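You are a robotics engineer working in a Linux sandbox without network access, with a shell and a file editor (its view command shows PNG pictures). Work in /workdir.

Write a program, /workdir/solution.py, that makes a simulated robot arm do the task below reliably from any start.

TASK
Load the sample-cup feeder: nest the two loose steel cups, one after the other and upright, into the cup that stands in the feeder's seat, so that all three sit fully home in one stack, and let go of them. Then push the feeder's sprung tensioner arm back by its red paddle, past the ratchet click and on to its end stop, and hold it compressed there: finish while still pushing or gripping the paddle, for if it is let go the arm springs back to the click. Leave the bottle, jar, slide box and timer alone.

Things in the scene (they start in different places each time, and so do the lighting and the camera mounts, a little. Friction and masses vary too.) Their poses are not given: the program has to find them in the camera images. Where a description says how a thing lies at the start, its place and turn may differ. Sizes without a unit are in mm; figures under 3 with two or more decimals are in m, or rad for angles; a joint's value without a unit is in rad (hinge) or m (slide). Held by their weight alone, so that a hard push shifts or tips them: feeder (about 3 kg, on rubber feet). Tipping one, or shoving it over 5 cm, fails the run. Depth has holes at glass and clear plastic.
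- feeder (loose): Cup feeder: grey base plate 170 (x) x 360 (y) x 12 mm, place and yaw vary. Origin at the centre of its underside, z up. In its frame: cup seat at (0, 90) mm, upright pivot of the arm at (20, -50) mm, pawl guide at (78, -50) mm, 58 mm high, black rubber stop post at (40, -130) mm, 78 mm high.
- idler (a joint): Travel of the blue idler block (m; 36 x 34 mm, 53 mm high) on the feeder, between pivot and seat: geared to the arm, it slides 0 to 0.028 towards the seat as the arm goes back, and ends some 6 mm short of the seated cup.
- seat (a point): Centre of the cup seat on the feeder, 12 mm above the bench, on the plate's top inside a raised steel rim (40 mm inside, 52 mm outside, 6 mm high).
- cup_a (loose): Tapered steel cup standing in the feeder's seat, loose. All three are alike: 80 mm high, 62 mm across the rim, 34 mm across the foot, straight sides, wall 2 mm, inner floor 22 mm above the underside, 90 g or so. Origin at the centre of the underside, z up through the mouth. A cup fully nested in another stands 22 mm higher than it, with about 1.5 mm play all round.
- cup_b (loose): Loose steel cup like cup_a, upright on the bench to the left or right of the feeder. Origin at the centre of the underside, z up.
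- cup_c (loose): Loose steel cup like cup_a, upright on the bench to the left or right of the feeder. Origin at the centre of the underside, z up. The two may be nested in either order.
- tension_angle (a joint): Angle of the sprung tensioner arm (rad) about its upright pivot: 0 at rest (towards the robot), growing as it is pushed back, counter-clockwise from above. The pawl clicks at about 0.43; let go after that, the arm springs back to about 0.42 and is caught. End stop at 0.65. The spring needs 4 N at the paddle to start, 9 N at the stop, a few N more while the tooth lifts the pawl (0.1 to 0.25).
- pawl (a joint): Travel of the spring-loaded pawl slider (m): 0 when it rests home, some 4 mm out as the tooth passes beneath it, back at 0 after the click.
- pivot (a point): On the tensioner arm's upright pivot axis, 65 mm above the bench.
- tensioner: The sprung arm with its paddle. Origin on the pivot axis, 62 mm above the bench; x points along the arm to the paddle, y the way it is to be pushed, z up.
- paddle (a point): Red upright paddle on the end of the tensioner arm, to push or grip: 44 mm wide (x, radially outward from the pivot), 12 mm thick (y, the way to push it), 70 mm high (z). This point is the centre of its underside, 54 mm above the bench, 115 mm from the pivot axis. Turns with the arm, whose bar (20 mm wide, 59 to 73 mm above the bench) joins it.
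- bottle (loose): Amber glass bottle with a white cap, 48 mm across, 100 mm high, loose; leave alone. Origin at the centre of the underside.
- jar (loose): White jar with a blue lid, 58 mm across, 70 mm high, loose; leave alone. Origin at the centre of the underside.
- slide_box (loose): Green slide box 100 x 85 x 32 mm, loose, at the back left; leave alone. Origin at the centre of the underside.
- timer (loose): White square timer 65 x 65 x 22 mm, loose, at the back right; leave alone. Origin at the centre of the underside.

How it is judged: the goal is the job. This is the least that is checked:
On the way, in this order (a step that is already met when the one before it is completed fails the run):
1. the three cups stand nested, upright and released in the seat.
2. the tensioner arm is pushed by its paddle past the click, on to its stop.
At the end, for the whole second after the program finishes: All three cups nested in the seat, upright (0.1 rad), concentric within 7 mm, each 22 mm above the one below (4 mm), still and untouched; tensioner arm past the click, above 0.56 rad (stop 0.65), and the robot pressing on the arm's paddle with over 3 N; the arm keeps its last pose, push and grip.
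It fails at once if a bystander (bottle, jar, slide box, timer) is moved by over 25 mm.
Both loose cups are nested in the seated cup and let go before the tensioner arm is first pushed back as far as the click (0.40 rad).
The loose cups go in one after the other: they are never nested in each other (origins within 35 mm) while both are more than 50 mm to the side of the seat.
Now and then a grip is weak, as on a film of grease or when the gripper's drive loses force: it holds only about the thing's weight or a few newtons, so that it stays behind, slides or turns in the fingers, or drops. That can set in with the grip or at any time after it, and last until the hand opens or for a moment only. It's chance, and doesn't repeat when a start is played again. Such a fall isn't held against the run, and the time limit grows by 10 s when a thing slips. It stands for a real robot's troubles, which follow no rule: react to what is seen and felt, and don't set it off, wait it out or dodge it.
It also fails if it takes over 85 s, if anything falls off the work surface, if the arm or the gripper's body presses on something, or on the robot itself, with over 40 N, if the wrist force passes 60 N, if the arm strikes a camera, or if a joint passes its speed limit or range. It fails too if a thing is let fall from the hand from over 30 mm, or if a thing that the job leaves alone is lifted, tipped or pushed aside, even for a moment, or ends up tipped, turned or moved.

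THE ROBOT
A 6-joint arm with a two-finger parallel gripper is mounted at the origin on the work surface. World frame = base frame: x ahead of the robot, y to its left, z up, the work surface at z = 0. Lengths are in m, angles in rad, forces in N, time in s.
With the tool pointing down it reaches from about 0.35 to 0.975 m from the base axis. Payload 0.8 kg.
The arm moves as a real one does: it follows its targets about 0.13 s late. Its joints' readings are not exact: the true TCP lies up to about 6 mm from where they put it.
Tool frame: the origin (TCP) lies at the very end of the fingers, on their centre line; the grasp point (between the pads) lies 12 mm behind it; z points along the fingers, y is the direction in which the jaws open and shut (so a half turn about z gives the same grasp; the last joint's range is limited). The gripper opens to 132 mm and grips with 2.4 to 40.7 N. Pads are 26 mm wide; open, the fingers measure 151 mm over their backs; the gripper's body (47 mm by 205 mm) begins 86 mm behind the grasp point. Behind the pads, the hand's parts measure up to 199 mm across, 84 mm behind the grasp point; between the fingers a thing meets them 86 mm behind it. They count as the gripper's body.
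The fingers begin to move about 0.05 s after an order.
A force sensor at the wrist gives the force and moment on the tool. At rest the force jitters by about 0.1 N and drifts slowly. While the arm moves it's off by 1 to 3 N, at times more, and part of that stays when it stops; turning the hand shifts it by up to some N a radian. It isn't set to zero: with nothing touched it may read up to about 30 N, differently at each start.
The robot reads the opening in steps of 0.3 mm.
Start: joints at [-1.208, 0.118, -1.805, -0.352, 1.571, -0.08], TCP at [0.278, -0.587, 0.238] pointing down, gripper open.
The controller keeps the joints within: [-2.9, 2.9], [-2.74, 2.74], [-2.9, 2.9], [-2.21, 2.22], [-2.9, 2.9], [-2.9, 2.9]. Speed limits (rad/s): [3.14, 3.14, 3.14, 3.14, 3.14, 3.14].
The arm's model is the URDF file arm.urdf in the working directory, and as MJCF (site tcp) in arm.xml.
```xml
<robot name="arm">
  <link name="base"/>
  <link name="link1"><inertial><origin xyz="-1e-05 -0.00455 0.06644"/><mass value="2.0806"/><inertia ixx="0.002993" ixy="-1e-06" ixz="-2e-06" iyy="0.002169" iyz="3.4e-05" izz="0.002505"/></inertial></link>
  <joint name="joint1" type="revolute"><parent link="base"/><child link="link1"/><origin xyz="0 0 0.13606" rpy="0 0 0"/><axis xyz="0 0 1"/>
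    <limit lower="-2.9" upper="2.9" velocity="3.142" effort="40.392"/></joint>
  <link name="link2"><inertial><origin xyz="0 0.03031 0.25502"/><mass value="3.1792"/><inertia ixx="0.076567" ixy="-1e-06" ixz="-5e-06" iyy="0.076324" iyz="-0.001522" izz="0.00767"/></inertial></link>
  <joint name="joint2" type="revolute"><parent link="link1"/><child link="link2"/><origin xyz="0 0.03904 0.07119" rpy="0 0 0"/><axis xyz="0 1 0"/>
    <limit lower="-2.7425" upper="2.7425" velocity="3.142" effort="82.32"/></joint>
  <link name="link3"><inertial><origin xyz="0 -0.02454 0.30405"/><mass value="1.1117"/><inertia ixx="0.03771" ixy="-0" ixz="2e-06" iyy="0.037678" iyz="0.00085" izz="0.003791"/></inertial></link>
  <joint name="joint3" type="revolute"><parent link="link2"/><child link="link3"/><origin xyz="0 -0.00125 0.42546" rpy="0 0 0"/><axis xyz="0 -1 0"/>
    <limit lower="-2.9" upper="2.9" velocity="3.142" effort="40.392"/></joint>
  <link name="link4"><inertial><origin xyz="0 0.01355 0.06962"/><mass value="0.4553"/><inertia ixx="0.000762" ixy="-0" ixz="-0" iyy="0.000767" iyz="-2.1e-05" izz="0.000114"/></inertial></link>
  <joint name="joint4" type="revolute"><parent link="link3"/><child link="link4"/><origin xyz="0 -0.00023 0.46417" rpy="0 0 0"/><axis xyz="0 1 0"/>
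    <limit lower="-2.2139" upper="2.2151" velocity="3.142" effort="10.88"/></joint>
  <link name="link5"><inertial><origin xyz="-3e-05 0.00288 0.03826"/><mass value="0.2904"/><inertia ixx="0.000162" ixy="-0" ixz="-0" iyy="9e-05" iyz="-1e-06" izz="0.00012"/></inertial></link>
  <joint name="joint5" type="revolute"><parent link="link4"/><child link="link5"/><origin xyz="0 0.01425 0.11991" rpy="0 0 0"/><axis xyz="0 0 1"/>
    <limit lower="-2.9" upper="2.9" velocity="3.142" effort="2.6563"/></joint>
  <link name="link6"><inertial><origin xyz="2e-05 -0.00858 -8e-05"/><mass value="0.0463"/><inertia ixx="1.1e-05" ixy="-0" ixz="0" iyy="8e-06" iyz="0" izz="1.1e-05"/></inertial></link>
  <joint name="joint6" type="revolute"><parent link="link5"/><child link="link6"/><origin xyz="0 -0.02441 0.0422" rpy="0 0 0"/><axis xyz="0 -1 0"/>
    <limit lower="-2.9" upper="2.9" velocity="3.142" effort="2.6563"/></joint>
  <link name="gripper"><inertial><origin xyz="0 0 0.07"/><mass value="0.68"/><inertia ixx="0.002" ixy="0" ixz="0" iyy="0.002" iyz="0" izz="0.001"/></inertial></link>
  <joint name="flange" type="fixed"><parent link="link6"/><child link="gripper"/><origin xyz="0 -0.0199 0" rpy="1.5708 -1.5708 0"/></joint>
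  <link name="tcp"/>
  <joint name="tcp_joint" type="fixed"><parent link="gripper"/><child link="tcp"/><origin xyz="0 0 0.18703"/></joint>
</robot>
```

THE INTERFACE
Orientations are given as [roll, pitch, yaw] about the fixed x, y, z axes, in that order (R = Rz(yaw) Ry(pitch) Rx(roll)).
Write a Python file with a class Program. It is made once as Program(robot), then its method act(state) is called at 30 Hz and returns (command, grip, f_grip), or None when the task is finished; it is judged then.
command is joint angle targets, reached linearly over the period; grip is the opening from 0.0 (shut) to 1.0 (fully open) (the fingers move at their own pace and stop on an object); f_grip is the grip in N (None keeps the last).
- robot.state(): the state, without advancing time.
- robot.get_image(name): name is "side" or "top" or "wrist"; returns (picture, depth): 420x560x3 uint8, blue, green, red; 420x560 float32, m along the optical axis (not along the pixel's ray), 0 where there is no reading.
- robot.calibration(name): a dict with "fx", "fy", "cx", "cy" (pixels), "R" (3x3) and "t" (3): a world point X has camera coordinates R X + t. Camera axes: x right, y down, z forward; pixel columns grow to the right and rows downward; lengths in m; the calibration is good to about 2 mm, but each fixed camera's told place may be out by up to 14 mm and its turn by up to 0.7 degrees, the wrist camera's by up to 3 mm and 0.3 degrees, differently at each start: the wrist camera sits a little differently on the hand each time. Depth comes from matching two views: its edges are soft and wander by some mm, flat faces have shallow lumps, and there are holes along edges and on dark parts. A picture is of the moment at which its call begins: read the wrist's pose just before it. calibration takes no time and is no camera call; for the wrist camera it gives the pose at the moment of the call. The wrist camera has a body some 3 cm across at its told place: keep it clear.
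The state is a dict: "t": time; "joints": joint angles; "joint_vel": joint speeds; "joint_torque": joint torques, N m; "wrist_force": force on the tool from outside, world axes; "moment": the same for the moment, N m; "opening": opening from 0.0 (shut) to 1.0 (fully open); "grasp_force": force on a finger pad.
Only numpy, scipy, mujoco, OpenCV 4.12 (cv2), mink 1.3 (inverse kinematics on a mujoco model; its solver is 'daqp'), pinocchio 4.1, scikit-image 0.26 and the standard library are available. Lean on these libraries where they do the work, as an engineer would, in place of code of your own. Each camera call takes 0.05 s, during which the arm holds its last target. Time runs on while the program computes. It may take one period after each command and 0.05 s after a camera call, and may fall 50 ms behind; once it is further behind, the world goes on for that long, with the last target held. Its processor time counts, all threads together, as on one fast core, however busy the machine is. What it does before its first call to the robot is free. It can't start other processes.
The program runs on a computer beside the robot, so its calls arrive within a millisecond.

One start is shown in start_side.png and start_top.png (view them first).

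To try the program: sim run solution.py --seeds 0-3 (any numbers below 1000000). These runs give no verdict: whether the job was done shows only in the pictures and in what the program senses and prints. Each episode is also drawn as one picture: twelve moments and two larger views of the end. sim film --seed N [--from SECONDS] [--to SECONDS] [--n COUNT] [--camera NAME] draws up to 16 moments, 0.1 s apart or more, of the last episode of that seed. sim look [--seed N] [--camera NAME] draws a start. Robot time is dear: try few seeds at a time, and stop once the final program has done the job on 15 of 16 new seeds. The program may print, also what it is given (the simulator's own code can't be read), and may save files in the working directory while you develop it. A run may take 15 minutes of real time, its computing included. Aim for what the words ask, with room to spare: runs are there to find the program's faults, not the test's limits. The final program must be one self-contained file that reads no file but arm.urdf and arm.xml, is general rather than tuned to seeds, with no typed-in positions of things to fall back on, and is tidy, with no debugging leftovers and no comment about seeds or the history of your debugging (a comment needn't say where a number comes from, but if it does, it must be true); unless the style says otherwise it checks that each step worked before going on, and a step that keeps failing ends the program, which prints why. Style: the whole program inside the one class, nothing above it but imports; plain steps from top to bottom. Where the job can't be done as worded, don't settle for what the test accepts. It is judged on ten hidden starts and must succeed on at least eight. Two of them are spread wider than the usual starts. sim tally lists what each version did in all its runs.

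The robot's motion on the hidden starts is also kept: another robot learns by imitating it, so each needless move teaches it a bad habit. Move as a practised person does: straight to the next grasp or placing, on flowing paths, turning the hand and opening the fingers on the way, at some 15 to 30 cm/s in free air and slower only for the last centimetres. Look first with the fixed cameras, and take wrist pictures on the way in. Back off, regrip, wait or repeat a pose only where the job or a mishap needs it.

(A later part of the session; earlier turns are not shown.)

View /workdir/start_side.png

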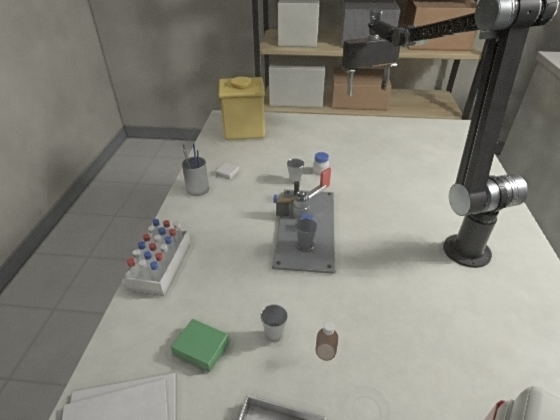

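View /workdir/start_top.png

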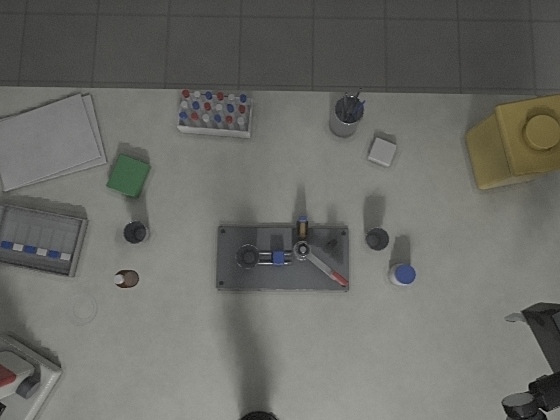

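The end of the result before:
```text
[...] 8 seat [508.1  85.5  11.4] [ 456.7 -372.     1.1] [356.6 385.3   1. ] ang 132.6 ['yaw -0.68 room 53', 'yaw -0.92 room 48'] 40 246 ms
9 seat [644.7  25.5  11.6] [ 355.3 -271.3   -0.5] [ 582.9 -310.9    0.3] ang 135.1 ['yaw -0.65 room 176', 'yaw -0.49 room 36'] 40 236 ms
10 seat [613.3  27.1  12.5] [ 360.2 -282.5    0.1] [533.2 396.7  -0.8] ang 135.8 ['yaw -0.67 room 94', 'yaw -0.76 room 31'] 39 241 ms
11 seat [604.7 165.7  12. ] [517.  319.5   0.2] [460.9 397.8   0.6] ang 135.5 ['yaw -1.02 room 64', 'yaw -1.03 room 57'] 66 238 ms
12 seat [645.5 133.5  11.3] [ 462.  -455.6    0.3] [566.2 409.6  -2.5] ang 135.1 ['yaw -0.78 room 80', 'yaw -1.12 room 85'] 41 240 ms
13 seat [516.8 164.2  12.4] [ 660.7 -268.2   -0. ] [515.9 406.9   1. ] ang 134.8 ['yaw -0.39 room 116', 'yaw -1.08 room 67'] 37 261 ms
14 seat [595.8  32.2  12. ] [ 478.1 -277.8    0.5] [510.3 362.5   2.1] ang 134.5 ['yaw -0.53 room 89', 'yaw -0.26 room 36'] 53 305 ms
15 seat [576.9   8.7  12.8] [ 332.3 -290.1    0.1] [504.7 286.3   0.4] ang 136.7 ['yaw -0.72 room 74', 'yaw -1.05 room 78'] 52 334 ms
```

```bash
cd /workdir; sim run dev/wrap.py --seeds 2-3 | tee /tmp/o.txt; for t in $(grep -o "tag [0-9_-]*" /tmp/o.txt | cut -d' ' -f2); do python dev/a2.py $t 0 40 2 | grep "^[0-9.]* cmd" | tail -n +8 | head -42; done
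```

```text
seed 2: ran (18.57 s, 0.12 s of it while the program computed)
  peaks (forces smoothed over 0.04 s; joint_speed as a share of its limit): {'wrist_N': 24.89, 'joint_speed': 0.37}
  printed:
    0.00 tag 471_-50 mount [-1.1  0.4 -0.4]
    1.27   fit pick moved [-3.1  2.1  2.6] axis [  0.   0. 100.]
    1.49   fit pick moved [ 0.1  0.4 -0.3] axis [  0.   0. 100.]
    2.38 picked True gap 60.6 yaw -0.77 err [-0.3 -1.   0.6]
    4.61   fit nest moved [1.  0.1 0.2] axis [ -1.7  -0.8 100. ]
    4.61   fit nest moved [-3.9  1.6  2.6] axis [  0.   0. 100.]
    4.92   fit nest moved [-1.  -0.4 -0.1] axis [ -0.2  -1.  100. ]
    6.04 nested True held [-0.6 -0.7 64.5] [   0.     0.4 -100. ] err [ 1.4 -0.3  1.5]
    6.04   fit check moved [-0.6  0.9 -1.9] axis [ -1.2  -0.6 100. ]
    6.04 home True [ 1.1  0.5 -0.3] [ -1.2  -0.6 100. ]
    7.69   fit pick moved [-3.4 -0.5 -0.5] axis [  0.   0. 100.]
    7.91   fit pick moved [-0.1  0.4 -0.1] axis [  0.   0. 100.]
    8.93 picked True gap 60.9 yaw 0.17 err [0.5 0.6 0.9]
    10.89   fit nest moved [0.9 0.4 0.1] axis [ -0.8   0.4 100. ]
    10.89   fit nest moved [-0.8  0.8  0.3] axis [  0.   0. 100.]
    11.18   fit nest moved [-1.1  0.6 -0.1] axis [  0.5  -0.3 100. ]
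    12.26 nested True held [-1.2 -0.4 64.9] [   0.7    0.3 -100. ] err [ 1.1 -0.5  1.4]
    12.26   fit check moved [-0.3  0.1 -1.7] axis [ -1.1  -0.1 100. ]
    12.26 home True [ 1.1 -0.4 -0.3] [ -1.1  -0.1 100. ]
    13.51   paddle True [ 0.8 -2.3  0. ]
    13.79   paddle True [-0.4 -1.   0. ]
    17.27 pushed True angle 0.667 force 16.6
    Done: three cups nested, tensioner held on its stop.
seed 3: ran (21.36 s, 0.07 s of it while the program computed)
  peaks (forces smoothed over 0.04 s; joint_speed as a share of its limit): {'wrist_N': 21.67, 'joint_speed': 0.42}
  printed:
    0.00 tag 606_-36 mount [ 1.1 -0.1 -2. ]
    3.69   fit pick moved [-4.6  2.7  1.7] axis [  0.   0. 100.]
    3.98   fit pick moved [ 0.1 -0.3 -0.3] axis [  0.   0. 100.]
    4.99 picked True gap 60.9 yaw -1.02 err [-0.4  0.9  0.3]
    7.22   fit nest moved [ 0.6  0.  -3. ] axis [  1.1  -0.1 100. ]
    7.22   fit nest moved [-2.6  3.2  1.9] axis [  0.   0. 100.]
    7.51   fit nest moved [-0.2  0.8 -0.1] axis [  0.1  -2.3 100. ]
    8.56 nested True held [ 0.9 -0.7 67.4] [   0.5    0.4 -100. ] err [ 1.4 -0.   1.6]
    8.56   fit check moved [-1.  -0.7 -1.2] axis [ -0.6  -0.4 100. ]
    8.56 home True [ 0.7 -0.7  0.4] [ -0.6  -0.4 100. ]
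    10.38   fit pick moved [-2.1 -0.7  1.6] axis [  0.   0. 100.]
    10.62   fit pick moved [-0.  -0.2 -0.4] axis [  0.   0. 100.]
    11.61 picked True gap 59.5 yaw -0.97 err [0.8 0.2 0.9]
    13.78   fit nest moved [1.  0.3 0.3] axis [ -0.3   0.1 100. ]
    13.78   fit nest moved [-0.1  0.8 -0.3] axis [  0.   0. 100.]
    14.06   fit nest moved [0.2 0.2 0. ] axis [ -1.3  -0.8 100. ]
    15.14 nested True held [ 0.  -0.4 64.6] [   0.2    0.1 -100. ] err [ 1.  -0.2  1.2]
    15.14   fit check moved [-0.9 -0.  -0.9] axis [ -1.1  -0.2 100. ]
    15.14 home True [ 0.3 -0.2  0.4] [ -1.1  -0.2 100. ]
    16.32   paddle True [ 2.1 -1.1  0. ]
    16.57   paddle True [-0.3 -0.8  0. ]
    20.06 pushed True angle 0.660 force 14.4
    Done: three cups nested, tensioner held on its stop.
seed 2 drawn, picture: /workdir/pics/film_21_2.png
seed 3 drawn, picture: /workdir/pics/film_21_3.png
2 run
14.94 cmd 0.212 act 0.031 r 115.9 F [ 2.2 -3.6  3.7]
15.01 cmd 0.265 act 0.082 r 116.0 F [ 1.4 -5.3  4.5]
15.07 cmd 0.318 act 0.134 r 116.2 F [ 1.4 -6.1  5.5]
15.14 cmd 0.372 act 0.189 r 116.1 F [ 0.3 -6.5  5.8]
15.21 cmd 0.425 act 0.243 r 116.2 F [-1.1 -6.5  4. ]
15.28 cmd 0.478 act 0.297 r 116.2 F [ 0.6 -8.1  5.7]
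15.34 cmd 0.532 act 0.351 r 116.2 F [-0.7 -6.6  5.9]
15.41 cmd 0.585 act 0.406 r 116.1 F [-0.6 -6.   5.7]
15.47 cmd 0.628 act 0.458 r 116.1 F [-0.5 -8.4  7.4]
15.54 cmd 0.658 act 0.510 r 116.0 F [-1.8 -8.2  6.3]
15.61 cmd 0.675 act 0.553 r 116.1 F [-2.  -8.1  7.6]
15.68 cmd 0.688 act 0.586 r 116.1 F [-3.5 -8.1  7. ]
15.74 cmd 0.702 act 0.608 r 116.1 F [-3.3 -8.5  7.9]
15.81 cmd 0.715 act 0.625 r 116.1 F [-3.6 -9.   7.9]
15.88 cmd 0.728 act 0.639 r 116.1 F [-3.5 -9.1  8.1]
15.94 cmd 0.742 act 0.649 r 116.2 F [ -5.2 -11.9  11.1]
16.01 cmd 0.742 act 0.652 r 116.7 F [ -6.4 -18.8  16.9]
16.07 cmd 0.742 act 0.660 r 116.9 F [ -5.8 -16.8  14.7]
16.14 cmd 0.742 act 0.667 r 116.9 F [ -6.1 -16.3  14.2]
16.21 cmd 0.742 act 0.667 r 117.1 F [ -6.1 -16.4  14.5]
16.27 cmd 0.742 act 0.667 r 117.1 F [ -5.9 -16.8  14.7]
16.34 cmd 0.742 act 0.667 r 117.1 F [ -5.9 -16.7  14.8]
16.41 cmd 0.742 act 0.667 r 117.1 F [ -6.1 -16.7  14.6]
16.48 cmd 0.742 act 0.667 r 117.1 F [ -6.1 -16.6  14.5]
16.54 cmd 0.742 act 0.667 r 117.1 F [ -6.  -16.8  14.7]
16.61 cmd 0.742 act 0.667 r 117.1 F [ -6.2 -16.8  14.6]
16.68 cmd 0.742 act 0.667 r 117.1 F [ -6.  -16.8  14.7]
16.74 cmd 0.742 act 0.667 r 117.1 F [ -6.  -16.6  14.8]
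16.81 cmd 0.742 act 0.667 r 117.1 F [ -6.  -16.6  14.7]
16.88 cmd 0.742 act 0.667 r 117.1 F [ -6.  -16.8  14.8]
16.94 cmd 0.742 act 0.667 r 117.1 F [ -6.1 -16.7  14.8]
17.01 cmd 0.742 act 0.667 r 117.1 F [ -6.1 -16.8  14.7]
17.07 cmd 0.742 act 0.667 r 117.1 F [ -6.  -16.6  14.7]
17.14 cmd 0.742 act 0.667 r 117.1 F [ -6.1 -16.7  14.6]
17.21 cmd 0.742 act 0.667 r 117.1 F [ -6.  -16.8  14.6]
17.76 cmd 0.238 act 0.060 r 114.3 F [ 0.2 -4.7  4.6]
17.82 cmd 0.292 act 0.109 r 114.7 F [ -0.2 -11.    6.5]
17.89 cmd 0.345 act 0.166 r 114.6 F [ 0.1 -7.9  4.9]
17.96 cmd 0.398 act 0.223 r 114.5 F [-0.3 -6.6  4.7]
18.02 cmd 0.452 act 0.276 r 114.7 F [-0.3 -6.9  6.2]
18.09 cmd 0.505 act 0.331 r 114.7 F [-1.3 -7.9  5.8]
18.16 cmd 0.558 act 0.385 r 114.7 F [-0.7 -5.9  5.8]
18.23 cmd 0.608 act 0.439 r 114.8 F [-2.4 -6.1  6.1]
18.29 cmd 0.645 act 0.489 r 115.0 F [-4.1 -8.1  7.5]
18.36 cmd 0.668 act 0.537 r 115.0 F [-4.2 -8.7  7.4]
18.43 cmd 0.682 act 0.575 r 115.1 F [-4.1 -9.4  7.3]
18.49 cmd 0.695 act 0.602 r 115.1 F [-4.2 -8.6  8.1]
18.56 cmd 0.708 act 0.620 r 115.2 F [-4.6 -8.7  7.5]
18.62 cmd 0.722 act 0.635 r 115.2 F [-4.9 -9.1  8.1]
18.69 cmd 0.735 act 0.641 r 115.4 F [ -7.  -13.3  10.3]
18.76 cmd 0.735 act 0.642 r 115.7 F [ -9.2 -17.8  14. ]
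18.82 cmd 0.735 act 0.655 r 116.1 F [ -6.9 -13.7  11.2]
18.89 cmd 0.735 act 0.660 r 116.1 F [ -8.  -13.9  11.7]
18.96 cmd 0.735 act 0.660 r 116.2 F [ -8.3 -14.5  12.2]
19.02 cmd 0.735 act 0.660 r 116.2 F [ -7.9 -14.6  12.2]
19.09 cmd 0.735 act 0.660 r 116.2 F [ -8.  -14.8  12.1]
19.16 cmd 0.735 act 0.660 r 116.3 F [ -8.  -14.8  11.9]
19.23 cmd 0.735 act 0.660 r 116.3 F [ -7.9 -14.9  12. ]
19.29 cmd 0.735 act 0.660 r 116.3 F [ -7.9 -14.8  12.1]
19.36 cmd 0.735 act 0.660 r 116.3 F [ -7.9 -14.9  12.2]
19.43 cmd 0.735 act 0.660 r 116.3 F [ -8.  -14.9  12.3]
19.49 cmd 0.735 act 0.660 r 116.3 F [ -7.9 -14.9  12.2]
19.56 cmd 0.735 act 0.660 r 116.3 F [ -8.  -14.8  12.2]
19.62 cmd 0.735 act 0.660 r 116.2 F [ -7.9 -14.8  12.1]
19.69 cmd 0.735 act 0.660 r 116.3 F [ -8.  -14.8  12.2]
19.76 cmd 0.735 act 0.660 r 116.3 F [ -7.9 -14.7  12.2]
19.82 cmd 0.735 act 0.660 r 116.3 F [ -7.9 -14.7  12.2]
19.89 cmd 0.735 act 0.660 r 116.2 F [ -7.9 -14.8  12.3]
19.96 cmd 0.735 act 0.660 r 116.3 F [ -7.9 -14.8  12.3]
20.02 cmd 0.735 act 0.660 r 116.2 F [ -8.1 -14.8  12.3]
```

```bash
cd /workdir; python - <<'E'
s=open('solution.py').read()
s=s.replace('''            if reached > 0.59 and spring and np.mean(forces[-3:]) > np.median(spring) + 3.0:
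                break
''','''            if reached > 0.6 and spring and np.mean(forces[-2:]) > np.median(spring) + 2.8:
                # The arm runs behind its targets: take back most of what it has yet to do.
                self.pose = self.push_pose(angle - 0.1 * rate)
                break
''').replace("(0.8 if reached < 0.42 else 0.2)","(0.8 if reached < 0.42 else 0.15)")
s=s.replace("lambda: False, 1.3)","lambda: False, 0.4)")
open('solution.py','w').write(s)
E
cat > dev/drop.py <<'E'
import numpy as np
_n={}; exec(open('/workdir/dev/wrap.py').read(),_n); W=_n['Program']
class Program(W):
    drop=None; armed=False
    def load(s,f):
        s.armed=True; yield from super().load(f)
    def nest(s):
        if s.armed:
            s.armed=False; rng=np.random.default_rng(int(abs(s.state['wrist_force'][0])*1e6))
            T=s.apart(s.pose,s.stack)/0.28+0.9
            s.drop=s.state['t']+rng.uniform(0.2,T); s.say('will drop at %.2f'%s.drop)
        return (yield from super().nest())
    def tension(s):
        yield
    def act(s,st):
        o=super().act(st)
        if o and s.drop and s.drop<st['t']<s.drop+0.25 and o[1]==0: return o[0],0.064/0.132,o[2]
        return o
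E
sim run dev/drop.py --seeds 4-7
```

```text
seed 4: ran (20.15 s, 0.33 s of it while the program computed)
  peaks (forces smoothed over 0.04 s; joint_speed as a share of its limit): {'wrist_N': 2.84, 'joint_speed': 0.52}
  printed:
    0.00 tag 556_199 mount [ 1.3 -0.3  0.9]
    1.52   fit pick moved [ 9.1 -1.3 -0.1] axis [  0.   0. 100.]
    1.83   fit pick moved [-0.  -0.4 -0. ] axis [  0.   0. 100.]
    2.65 picked True gap 60.9 yaw -0.63 err [-0.2 -1.5  0.8]
    2.65 will drop at 5.56
    5.38   fit nest moved [ 0.1 -0.3  0.2] axis [  0.5  -0.9 100. ]
    5.38   fit nest moved [0.1 0.9 1.8] axis [  0.   0. 100.]
    5.70   fit nest moved [ 6.7 -5.8 -8.5] axis [-8.4  5.9 99.5]
    The cup slipped out of the fingers.
    6.02 nested False held [ 5.4  5.5 73.1] [ -7.7  -7.3 -99.4] err [ 0.   0.6 42.5]
    6.35   fit find NONE
    7.38   fit find moved [-0.3  0.2  0.1] axis [ -0.7  -0.7 100. ]
    7.38   search side [556.5 200.2  35.5] [ -0.7  -0.7 100. ]
    7.68   fit find moved [-0.1  0.7  0.1] axis [ -1.   -1.4 100. ]
    7.68   search side [556.7 200.7  35.5] [ -1.   -1.4 100. ]
    7.68 home True [-0.1  0.7  0.1] [ -1.   -1.4 100. ]
    9.60   fit pick moved [ 6.2 -2.6 -1.3] axis [  0.   0. 100.]
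    9.85   fit pick moved [-0.3 -0.2  0.1] axis [  0.   0. 100.]
    11.03 picked True gap 60.9 yaw 0.11 err [-0.  -0.5  0.3]
    11.03 will drop at 13.24
    13.57   fit nest NONE
    13.57   fit nest NONE
    13.57   fit nest NONE
    13.57   fit nest NONE
    13.57   fit nest NONE
    13.57   fit nest NONE
    13.57   fit nest NONE
    13.57   fit nest moved [-0.8 -0.9 -0.1] axis [  0.   0. 100.]
    The cup slipped out of the fingers.
    13.68 nested False held [ 0.1 -0.6 64.3] [   0.     0.1 -100. ] err [-16.4 -28.6  92.3]
    13.98   fit find NONE
    14.23   search side [531.6 135.3  56.5] [-2.6 -6.9 99.7]
    14.50   search side [530.  133.7  55.4] [-0.  -4.3 99.9]
    14.50 home False [-25.9 -66.1  -2. ] [-0.  -4.3 99.9]
    The cup is not home in the stack; picking it up again.
    15.03   fit pick moved [-0.5  1.5 -1.4] axis [-0.  -4.3 99.9]
    15.55   fit pick moved [-0.1 -0.9  0.4] axis [-0.  -4.3 99.9]
    16.47 picked True gap 60.6 yaw 0.95 err [0.6 0.3 0.8]
    17.20   fit nest moved [ 0.7 -3.1 -0. ] axis [  1.   1. 100.]
    17.20   fit nest moved [ 0.5 -1.2  0.1] axis [  0.   0. 100.]
    17.65   fit nest moved [0.4 1.4 0.1] axis [ -0.4  -1.6 100. ]
    18.77 nested True held [ 1.4 -0.5 64.7] [  -1.8    0.4 -100. ] err [1.1 0.7 1.5]
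    18.77   fit check moved [-0.3 -0.9 -1.5] axis [ -1.1  -0.9 100. ]
    18.77 home True [ 1.  -0.1 -0. ] [ -1.1  -0.9 100. ]
    Done: three cups nested, tensioner held on its stop.
seed 5: stopped at 40.53 s: the program stopped with an error, or used up its computing time (40.53 s, 2.8 s of it while the program computed)
  peaks (forces smoothed over 0.04 s; joint_speed as a share of its limit): {'wrist_N': 5.53, 'joint_speed': 0.62}
  printed:
    Traceback (most recent call last):
      File "/workdir/dev/drop.py", line 16, in act
        o=super().act(st)
      File "<string>", line 43, in act
    OSError: [Errno 27] File too large
    0.00 tag 601_126 mount [ 2.9  0.5 -0.1]
    1.48   fit pick moved [6.4 1.5 0.3] axis [  0.   0. 100.]
    1.77   fit pick moved [-0.1 -0.2 -0.2] axis [  0.   0. 100.]
    2.58 picked True gap 60.2 yaw -0.68 err [-0.1 -0.7  0.5]
    2.58 will drop at 5.06
    5.22   fit nest moved [ -0.2   0.1 -11.9] axis [ -0.4  -0.6 100. ]
    5.22   fit nest moved [-1.6  3.4  1. ] axis [  0.   0. 100.]
    The cup slipped out of the fingers.
    5.53 nested False held [-0.7 -0.5 76.3] [  -0.3    0.1 -100. ] err [ -2.6 -10.   97.3]
    5.87   fit find NONE
    6.17   fit find NONE
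    6.17   search side [599.7 129.9  35. ] [  0.   0. 100.]
    6.42   search side [569.3  98.8  28.7] [-60.3  78.   16.9]
    6.77   fit find NONE
    6.77   search side [599.7 129.9  35. ] [  0.   0. 100.]
    7.07   fit find NONE
    7.07   search side [599.7 129.9  35. ] [  0.   0. 100.]
    7.07 home True [0. 0. 0.] [  0.   0. 100.]
    8.42   fit pick moved [-3.6 -2.4 -0.1] axis [  0.   0. 100.]
    8.67   fit pick moved [ 0.2 -0.2 -0. ] axis [  0.   0. 100.]
    9.65 picked True gap 60.2 yaw 1.04 err [0.6 0.6 1. ]
    9.65 will drop at 10.45
    The cup slipped out of the fingers.
    10.92 nested False held [-0.9 -0.4 65. ] [   0.2    0.2 -100. ] err [-64.3 211.3  98.3]
    11.25   fit find NONE
    11.50   search side [471.9 385.2  14.6] [-62.8  74.8  21.2]
    11.87   search side [471.5 385.9  14.9] [-61.6  75.8  21.7]
    11.87 home False [-128.2  256.   -42.1] [-61.6  75.8  21.7]
    The cup is not home in the stack; picking it up again.
    13.32   fit pick moved [2.9 6.6 2.2] axis [-62.7  75.5  18.9]
    13.73   fit pick moved [ 0.2 -1.3 -0.1] axis [-62.3  75.9  18.9]
    14.78 before turn [43.9  0.3 56.5] [-55.    0.1 -83.5]
    16.98   fit turn moved [-0.2 -0.2 -1.6] axis [ -0.5   2.  100. ]
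    16.98 turned True [44.8  0.6 57.9] [-54.7  -1.2 -83.7]
    16.98 picked True gap 59.5 yaw -0.88 err [ 1.5 -3.1  0.7]
    18.43   fit nest moved [ 0.3 -0.   0. ] axis [  0.6  -0.  100. ]
    18.43   fit nest NONE
    18.72   fit nest moved [-1.1  1.2  0. ] axis [  1.3  -2.6 100. ]
    18.72   fit nest NONE
    19.80 nested True held [43.6  0.4 58.6] [-53.1  -0.8 -84.8] err [1.2 0.4 1.4]
    19.80   fit check moved [-1.9 -1.1 -6. ] axis [  2.2 -15.3  98.8]
    19.80 home False [-0.4 -0.5 -4.6] [  2.2 -15.3  98.8]
    The cup is not home in the stack; picking it up again.
    19.85   fit pick moved [-0.5  1.6 -1.8] axis [  3.6 -37.   92.8]
    20.37   fit pick NONE
    The fingers have no firm hold of the cup.
    22.45 picked False gap 0.3 yaw -0.83 err [ 0. -0.  0.]
    23.88   search side [571.7  96.3  30.2] [-62.   76.7  16.5]
    24.27   search side [610.2 147.4  30.4] [28.7 94.4 16.1]
    24.58   search side [612.2 149.4  29.4] [26.3 95.  16.6]
    24.58 home False [ 12.6  19.4 -27.6] [26.3 95.  16.6]
    The cup is not home in the stack; picking it up again.
    25.51   fit pick moved [-2.9  4.7 -0.7] axis [29.1 94.5 14.9]
    25.89   fit pick moved [1.  2.6 0. ] axis [29.3 94.2 16.6]
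    27.07 before turn [63.3  0.2 39.6] [-78.7  -0.  -61.7]
    29.41   fit turn moved [3.2 7.8 1.3] axis [ -4.1 -10.7  99.3]
    29.41 turned True [57.1 -0.5 45.4] [-70.7   0.2 -70.7]
    29.41 picked True gap 60.9 yaw -1.87 err [ 1.7 -3.3  0.3]
    30.09   fit nest moved [-0.5 -1.2 -0.3] axis [-1.5 -5.3 99.8]
    30.09   fit nest NONE
    30.48   fit nest moved [0.1 0.7 0.6] axis [ -0.3  -1.  100. ]
    30.48   fit nest NONE
    31.52 nested True held [57.3 -0.2 44.7] [-71.3  -0.2 -70.2] err [ 1.1 -0.   2.1]
    31.52   fit check NONE
    32.44   search side [564.7  96.1  28. ] [-54.2  82.3  17.1]
    32.77   search side [567.2 106.8  31.1] [-57.5  80.1  16.8]
    33.11   search side [563.4 101.8  29.2] [-53.   82.9  17.7]
    33.45   search side [567.2  99.4  28.2] [-51.5  84.1  16.5]
    33.45 home False [-32.4 -30.5 -28.7] [-51.5  84.1  16.5]
    The cup is not home in the stack; picking it up again.
    33.74   fit pick moved [-1.9  6.2  3.9] axis [-51.4  84.2  16.4]
    34.92   fit pick moved [-0.  -3.3 -3.4] axis [-51.4  84.2  16.2]
    36.34 before turn [46.1  0.6 54.9] [-57.4  -0.  -81.9]
    38.67   fit turn moved [-0.6  0.  -0.9] axis [  2.3   0.8 100. ]
    38.67 turned True [46.3  1.1 55.8] [-56.3  -1.9 -82.6]
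    38.67 picked True gap 60.9 yaw -1.02 err [-2.4 -0.8 -2.3]
    38.99   fit nest moved [ 0.4 -0.2  0.1] axis [  1.8   0.3 100. ]
    38.99   fit nest NONE
    39.44   fit nest moved [ 0.4 -0.6 -0.5] axis [ -0.6   0.9 100. ]
    39.44   fit nest NONE
    39.96 nested True held [47.4  0.9 55.5] [-57.5  -1.4 -81.8] err [-2.2 -0.7 28.9]
    39.96   fit check NONE
    40.21   search side [592.6 138.5  36.9] [27.8 95.6  9.7]
    40.48   search side [591.9 139.   37.9] [25.8 96.4  7. ]
    40.48 home False [ -7.7   9.1 -19.1] [25.8 96.4  7. ]
    The cup is not home in the stack; picking it up again.
    Stopped: a cup could not be nested in 5 tries.
seed 6: ran (26.89 s, 0.76 s of it while the program computed)
  peaks (forces smoothed over 0.04 s; joint_speed as a share of its limit): {'wrist_N': 3.5, 'joint_speed': 0.54}
  printed:
    0.00 tag 638_170 mount [ 1.   0.7 -2.9]
    3.73   fit pick moved [ 8.2 -1.6  2.9] axis [  0.   0. 100.]
    4.02   fit pick moved [-0.1 -0.2 -0.6] axis [  0.   0. 100.]
    5.10 picked True gap 59.5 yaw -1.02 err [ 1.2 -1.4  0.4]
    5.10 will drop at 5.43
    The cup slipped out of the fingers.
    5.90 nested False held [-1.8  0.4 64.4] [  -0.    -0.1 -100. ] err [-102.2  155.1   58.5]
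    6.23   fit find moved [-10.   -3.3   0.6] axis [ -1.2  -0.9 100. ]
    6.23 home False [-108.   152.5  -30.8] [ -1.2  -0.9 100. ]
    The cup is not home in the stack; picking it up again.
    6.28   fit pick moved [-0.   0.1  0.1] axis [ -1.2  -0.9 100. ]
    6.93   fit pick moved [-0.  -0.1 -0.6] axis [ -1.2  -0.9 100. ]
    7.82 picked True gap 59.5 yaw -1.02 err [0.  0.8 0.8]
    9.08   fit nest moved [ 0.  -0.3 -0.1] axis [  0.6   0.3 100. ]
    9.08   fit nest moved [ 7.6 -1.   3.3] axis [  0.   0. 100.]
    9.43   fit nest moved [-0.  -0.6 -0.1] axis [  0.    2.2 100. ]
    10.48 nested True held [ 1.4 -0.2 64.9] [  -0.6   -0.1 -100. ] err [1.6 0.2 1.9]
    10.48   fit check moved [-1.9 -0.1 -2.2] axis [ -0.6   0.2 100. ]
    10.48 home True [ 0.   0.2 -0.3] [ -0.6   0.2 100. ]
    12.13   fit pick moved [ 1.5 -0.7 -0.1] axis [  0.   0. 100.]
    12.38   fit pick moved [-0.2  0.2 -0.4] axis [  0.   0. 100.]
    13.33 picked True gap 60.9 yaw -0.92 err [-0.8  1.5  0.8]
    13.33 will drop at 14.26
    The cup slipped out of the fingers.
    14.73 nested False held [ 1.8  0.4 64.8] [  -0.1   -0.2 -100. ] err [-170.6  147.6   90. ]
    15.07   fit find NONE
    15.32   search side [397.  411.7  21.4] [-50.9  85.2  12.6]
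    15.59   search side [397.9 412.7  20.3] [-50.5  84.7  16.2]
    15.59 home False [-248.6  243.   -39.3] [-50.5  84.7  16.2]
    The cup is not home in the stack; picking it up again.
    16.94   fit pick moved [-2.3  0.8 -1.7] axis [-52.3  83.5  16.9]
    17.26   fit pick moved [-0.2  0.  -0.5] axis [-52.4  83.4  17.2]
    18.21 before turn [45.5  0.4 56.5] [-56.4  -0.2 -82.6]
    20.51   fit turn moved [ 0.   0.6 -0.2] axis [ -0.3   0.6 100. ]
    20.51 turned True [45.2  0.  56.9] [-56.1  -0.4 -82.8]
    20.51 picked True gap 60.9 yaw -1.01 err [-0.  -0.9 -0.3]
    22.32   fit nest moved [ 0.1 -0.5  0.1] axis [ -0.4   0.3 100. ]
    22.32   fit nest moved [-0.5  1.5  3.2] axis [  0.   0. 100.]
    22.57   fit nest moved [ 1.7 -2.4 -0.2] axis [-2.4  3.4 99.9]
    23.69 nested True held [48.  -0.1 55.2] [-59.6  -0.4 -80.3] err [ 1.3 -0.2  1.5]
    23.69   fit check NONE
    24.57   search side [627.7 173.5 106.4] [48.8  8.9 86.8]
    24.86   search side [652.4 172.3  73.5] [-8.1 -8.  99.3]
    25.21   fit find NONE
    25.21   search side [646.1 171.3  62.8] [  0.   0. 100.]
    25.51   fit find NONE
    25.51   search side [646.1 171.3  62.8] [  0.   0. 100.]
    25.51 home True [ 0.  0. -0.] [  0.   0. 100.]
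    Done: three cups nested, tensioner held on its stop.
seed 7: ran (26.13 s, 0.35 s of it while the program computed)
  peaks (forces smoothed over 0.04 s; joint_speed as a share of its limit): {'wrist_N': 2.77, 'joint_speed': 0.72}
  printed:
    0.00 tag 631_36 mount [ 0.6 -1.  -1.4]
    1.34   fit pick moved [9.2 3.4 0.5] axis [  0.   0. 100.]
    1.66   fit pick moved [-0.1 -0.4 -0.1] axis [  0.   0. 100.]
    2.54 picked True gap 59.9 yaw -0.72 err [-0.1 -1.3  0.9]
    2.54 will drop at 3.81
    The cup slipped out of the fingers.
    3.01 nested False held [-0.9 -1.1 64.9] [   0.2   -0.  -100. ] err [-115.8 -476.6   -6.5]
    3.38   fit find moved [-0.8  2.4 -0.3] axis [ -1.7  -0.  100. ]
    3.38 home False [-111.2 -479.6  -31.5] [ -1.7  -0.  100. ]
    The cup is not home in the stack; picking it up again.
    3.42   fit pick moved [0.  0.1 0.2] axis [ -1.7  -0.  100. ]
    3.51   fit pick moved [-0.   0.  -0.1] axis [ -1.7  -0.  100. ]
    4.83 picked True gap 59.5 yaw -0.71 err [ 0.5 -0.2  0.8]
    7.33   fit nest moved [-0.5 -0.7  0.2] axis [  0.6   0.4 100. ]
    7.33   fit nest moved [11.4  3.7  2.6] axis [  0.   0. 100.]
    7.67   fit nest moved [0.1 0.1 0.1] axis [  0.2  -0.7 100. ]
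    8.89 nested True held [ 0.1 -0.2 64.5] [  -0.2   -0.1 -100. ] err [1.1 0.2 1.3]
    8.89   fit check moved [-0.8 -0.2 -0.9] axis [ -0.7  -0.4 100. ]
    8.89 home True [ 0.4 -0.1  0.4] [ -0.7  -0.4 100. ]
    10.94   fit pick moved [ 1.7 -0.5  0.2] axis [  0.   0. 100.]
    11.12   fit pick moved [ 0.3  0.1 -0.2] axis [  0.   0. 100.]
    12.18 picked True gap 59.9 yaw 0.61 err [0.9 0.1 0.9]
    12.18 will drop at 14.13
    14.51   fit nest NONE
    14.51   fit nest NONE
    14.51   fit nest NONE
    14.51   fit nest NONE
    14.51   fit nest NONE
    14.51   fit nest NONE
    14.51   fit nest NONE
    14.51   fit nest moved [-0.6  0.1 -0.5] axis [  0.   0. 100.]
    The cup slipped out of the fingers.
    14.59 nested False held [-0.9 -0.4 64.8] [   0.2   -0.  -100. ] err [-20.5  38.4  88.4]
    14.89   fit find NONE
    15.14   search side [559.8 118.4  19.7] [-98.2  -9.6  16.5]
    15.41   search side [558.  118.6  20.5] [-98.5  -9.   15. ]
    15.41 home False [-85.2  78.7 -37.7] [-98.5  -9.   15. ]
    The cup is not home in the stack; picking it up again.
    16.43   fit pick moved [ 5.   2.7 -2.4] axis [-98.  -11.6  16.1]
    16.75   fit pick moved [ 1.3 -0.4 -0.5] axis [-98.1 -10.6  16.4]
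    18.33 before turn [32.2  1.6 56.7] [-66.3   0.6 -74.9]
    20.87   fit turn moved [-1.5  0.3 -0.2] axis [  1.7   2.7 100. ]
    20.87 turned True [31.2  1.  57.8] [-64.8  -1.7 -76.2]
    20.87 picked True gap 56.8 yaw 0.11 err [-0.3 -1.2 -0.4]
    21.85   fit nest moved [ 0.2 -0.1 -0.4] axis [ -0.2   0.5 100. ]
    21.85   fit nest moved [-1.4  0.4  1.1] axis [  0.   0. 100.]
    22.13   fit nest moved [0.5 0.2 0.1] axis [ -1.1   0.4 100. ]
    23.45 nested True held [31.9  0.9 57.5] [-65.4  -1.6 -75.6] err [-0.2 -0.2 -0.3]
    23.45   fit check NONE
    24.45   fit find NONE
    24.45   search side [641.9  40.4  59.4] [  0.   0. 100.]
    24.75   fit find NONE
    24.75   search side [641.9  40.4  59.4] [  0.   0. 100.]
    24.75 home True [0. 0. 0.] [  0.   0. 100.]
    Done: three cups nested, tensioner held on its stop.
seed 4 drawn, picture: /workdir/pics/film_25_4.png
seed 5 drawn, picture: /workdir/pics/film_25_5.png
seed 6 drawn, picture: /workdir/pics/film_25_6.png
seed 7 drawn, picture: /workdir/pics/film_25_7.png
4 run
```

```bash
cd /workdir; sim film --seed 5 --from 4.9 --to 7.2 --n 12 --camera side;  sim film --seed 6 --from 23.0 --to 26 --n 12 --camera wrist; sim film --seed 7 --from 22.5 --to 25 --n 8 --camera wrist; ls -t pics | head -5
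```

View /workdir/pics/film_25_5.png

View /workdir/pics/film_25_6.png

```text
picture: /workdir/pics/part_0_5.png
picture: /workdir/pics/part_1_6.png
picture: /workdir/pics/part_2_7.png
part_2_7.png
part_1_6.png
part_0_5.png
film_25_7.png
film_25_6.png
```

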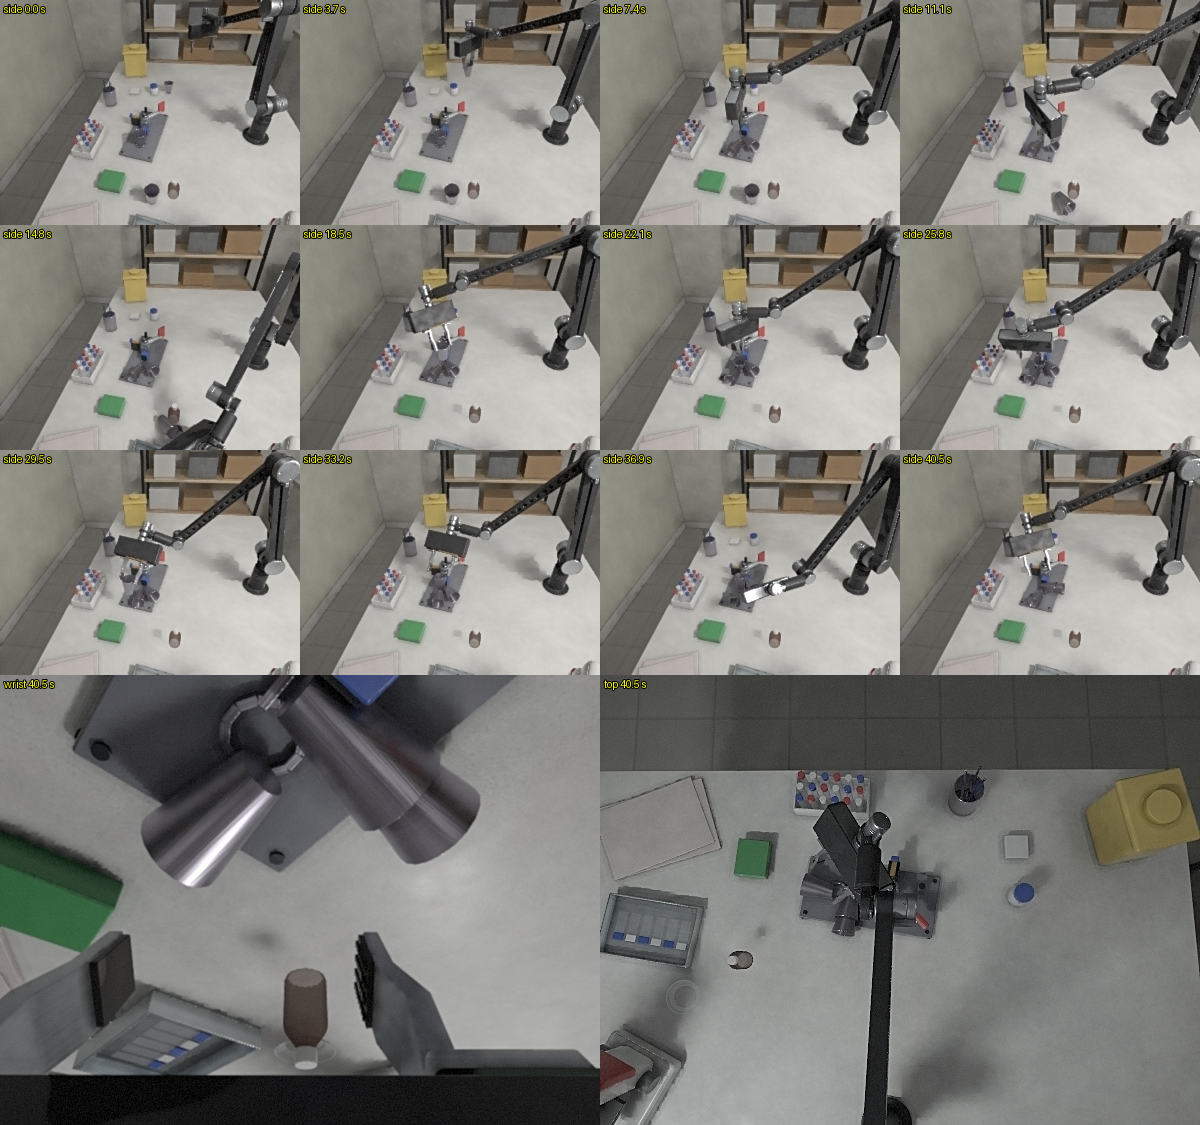

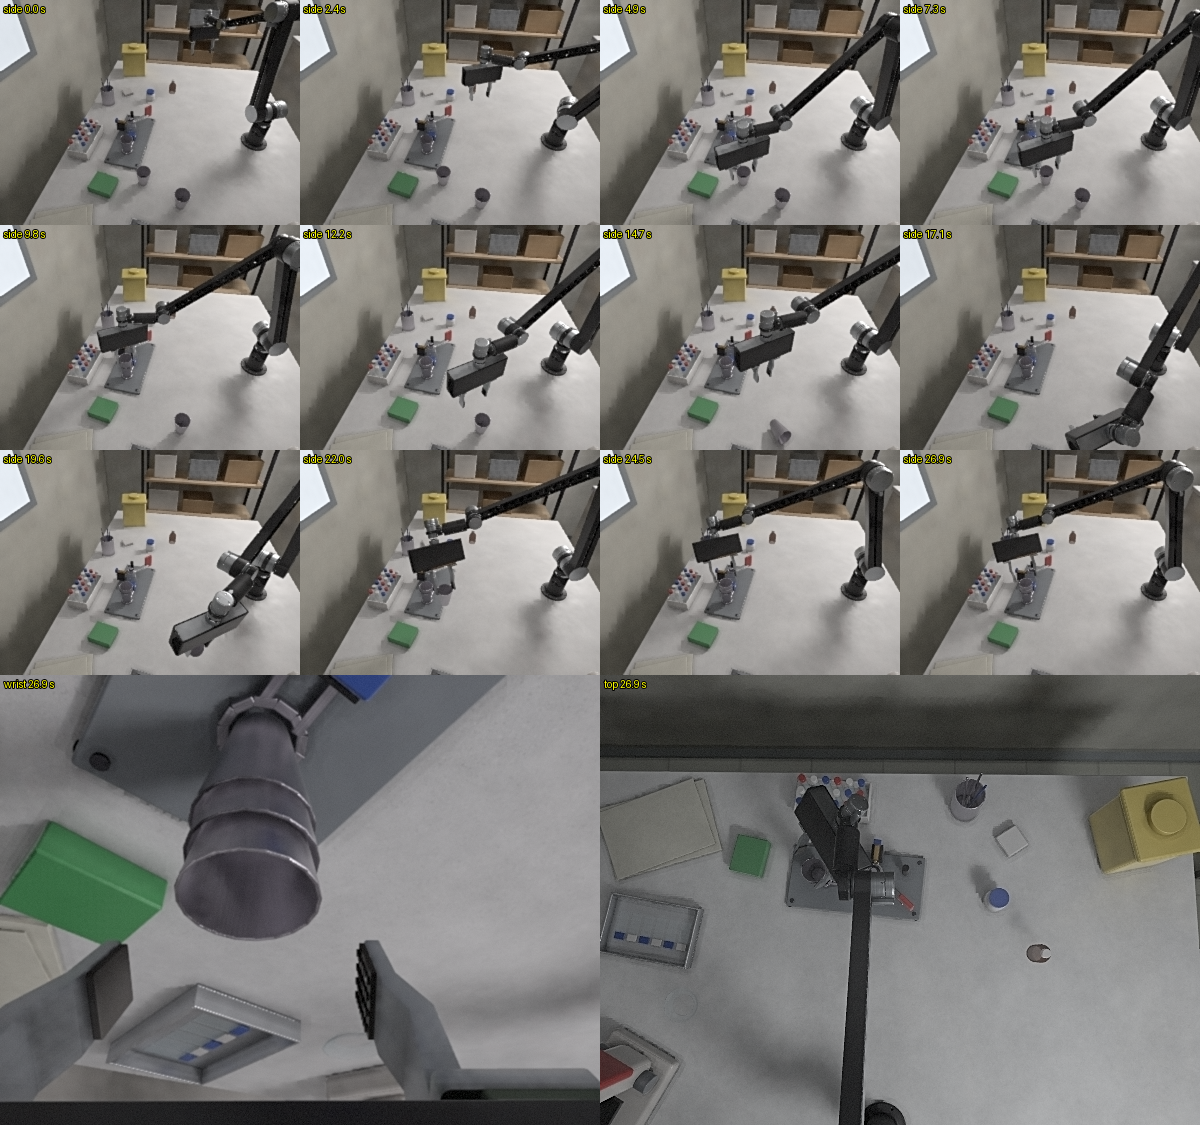

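View /workdir/pics/part_1_6.png

View /workdir/pics/part_0_5.png

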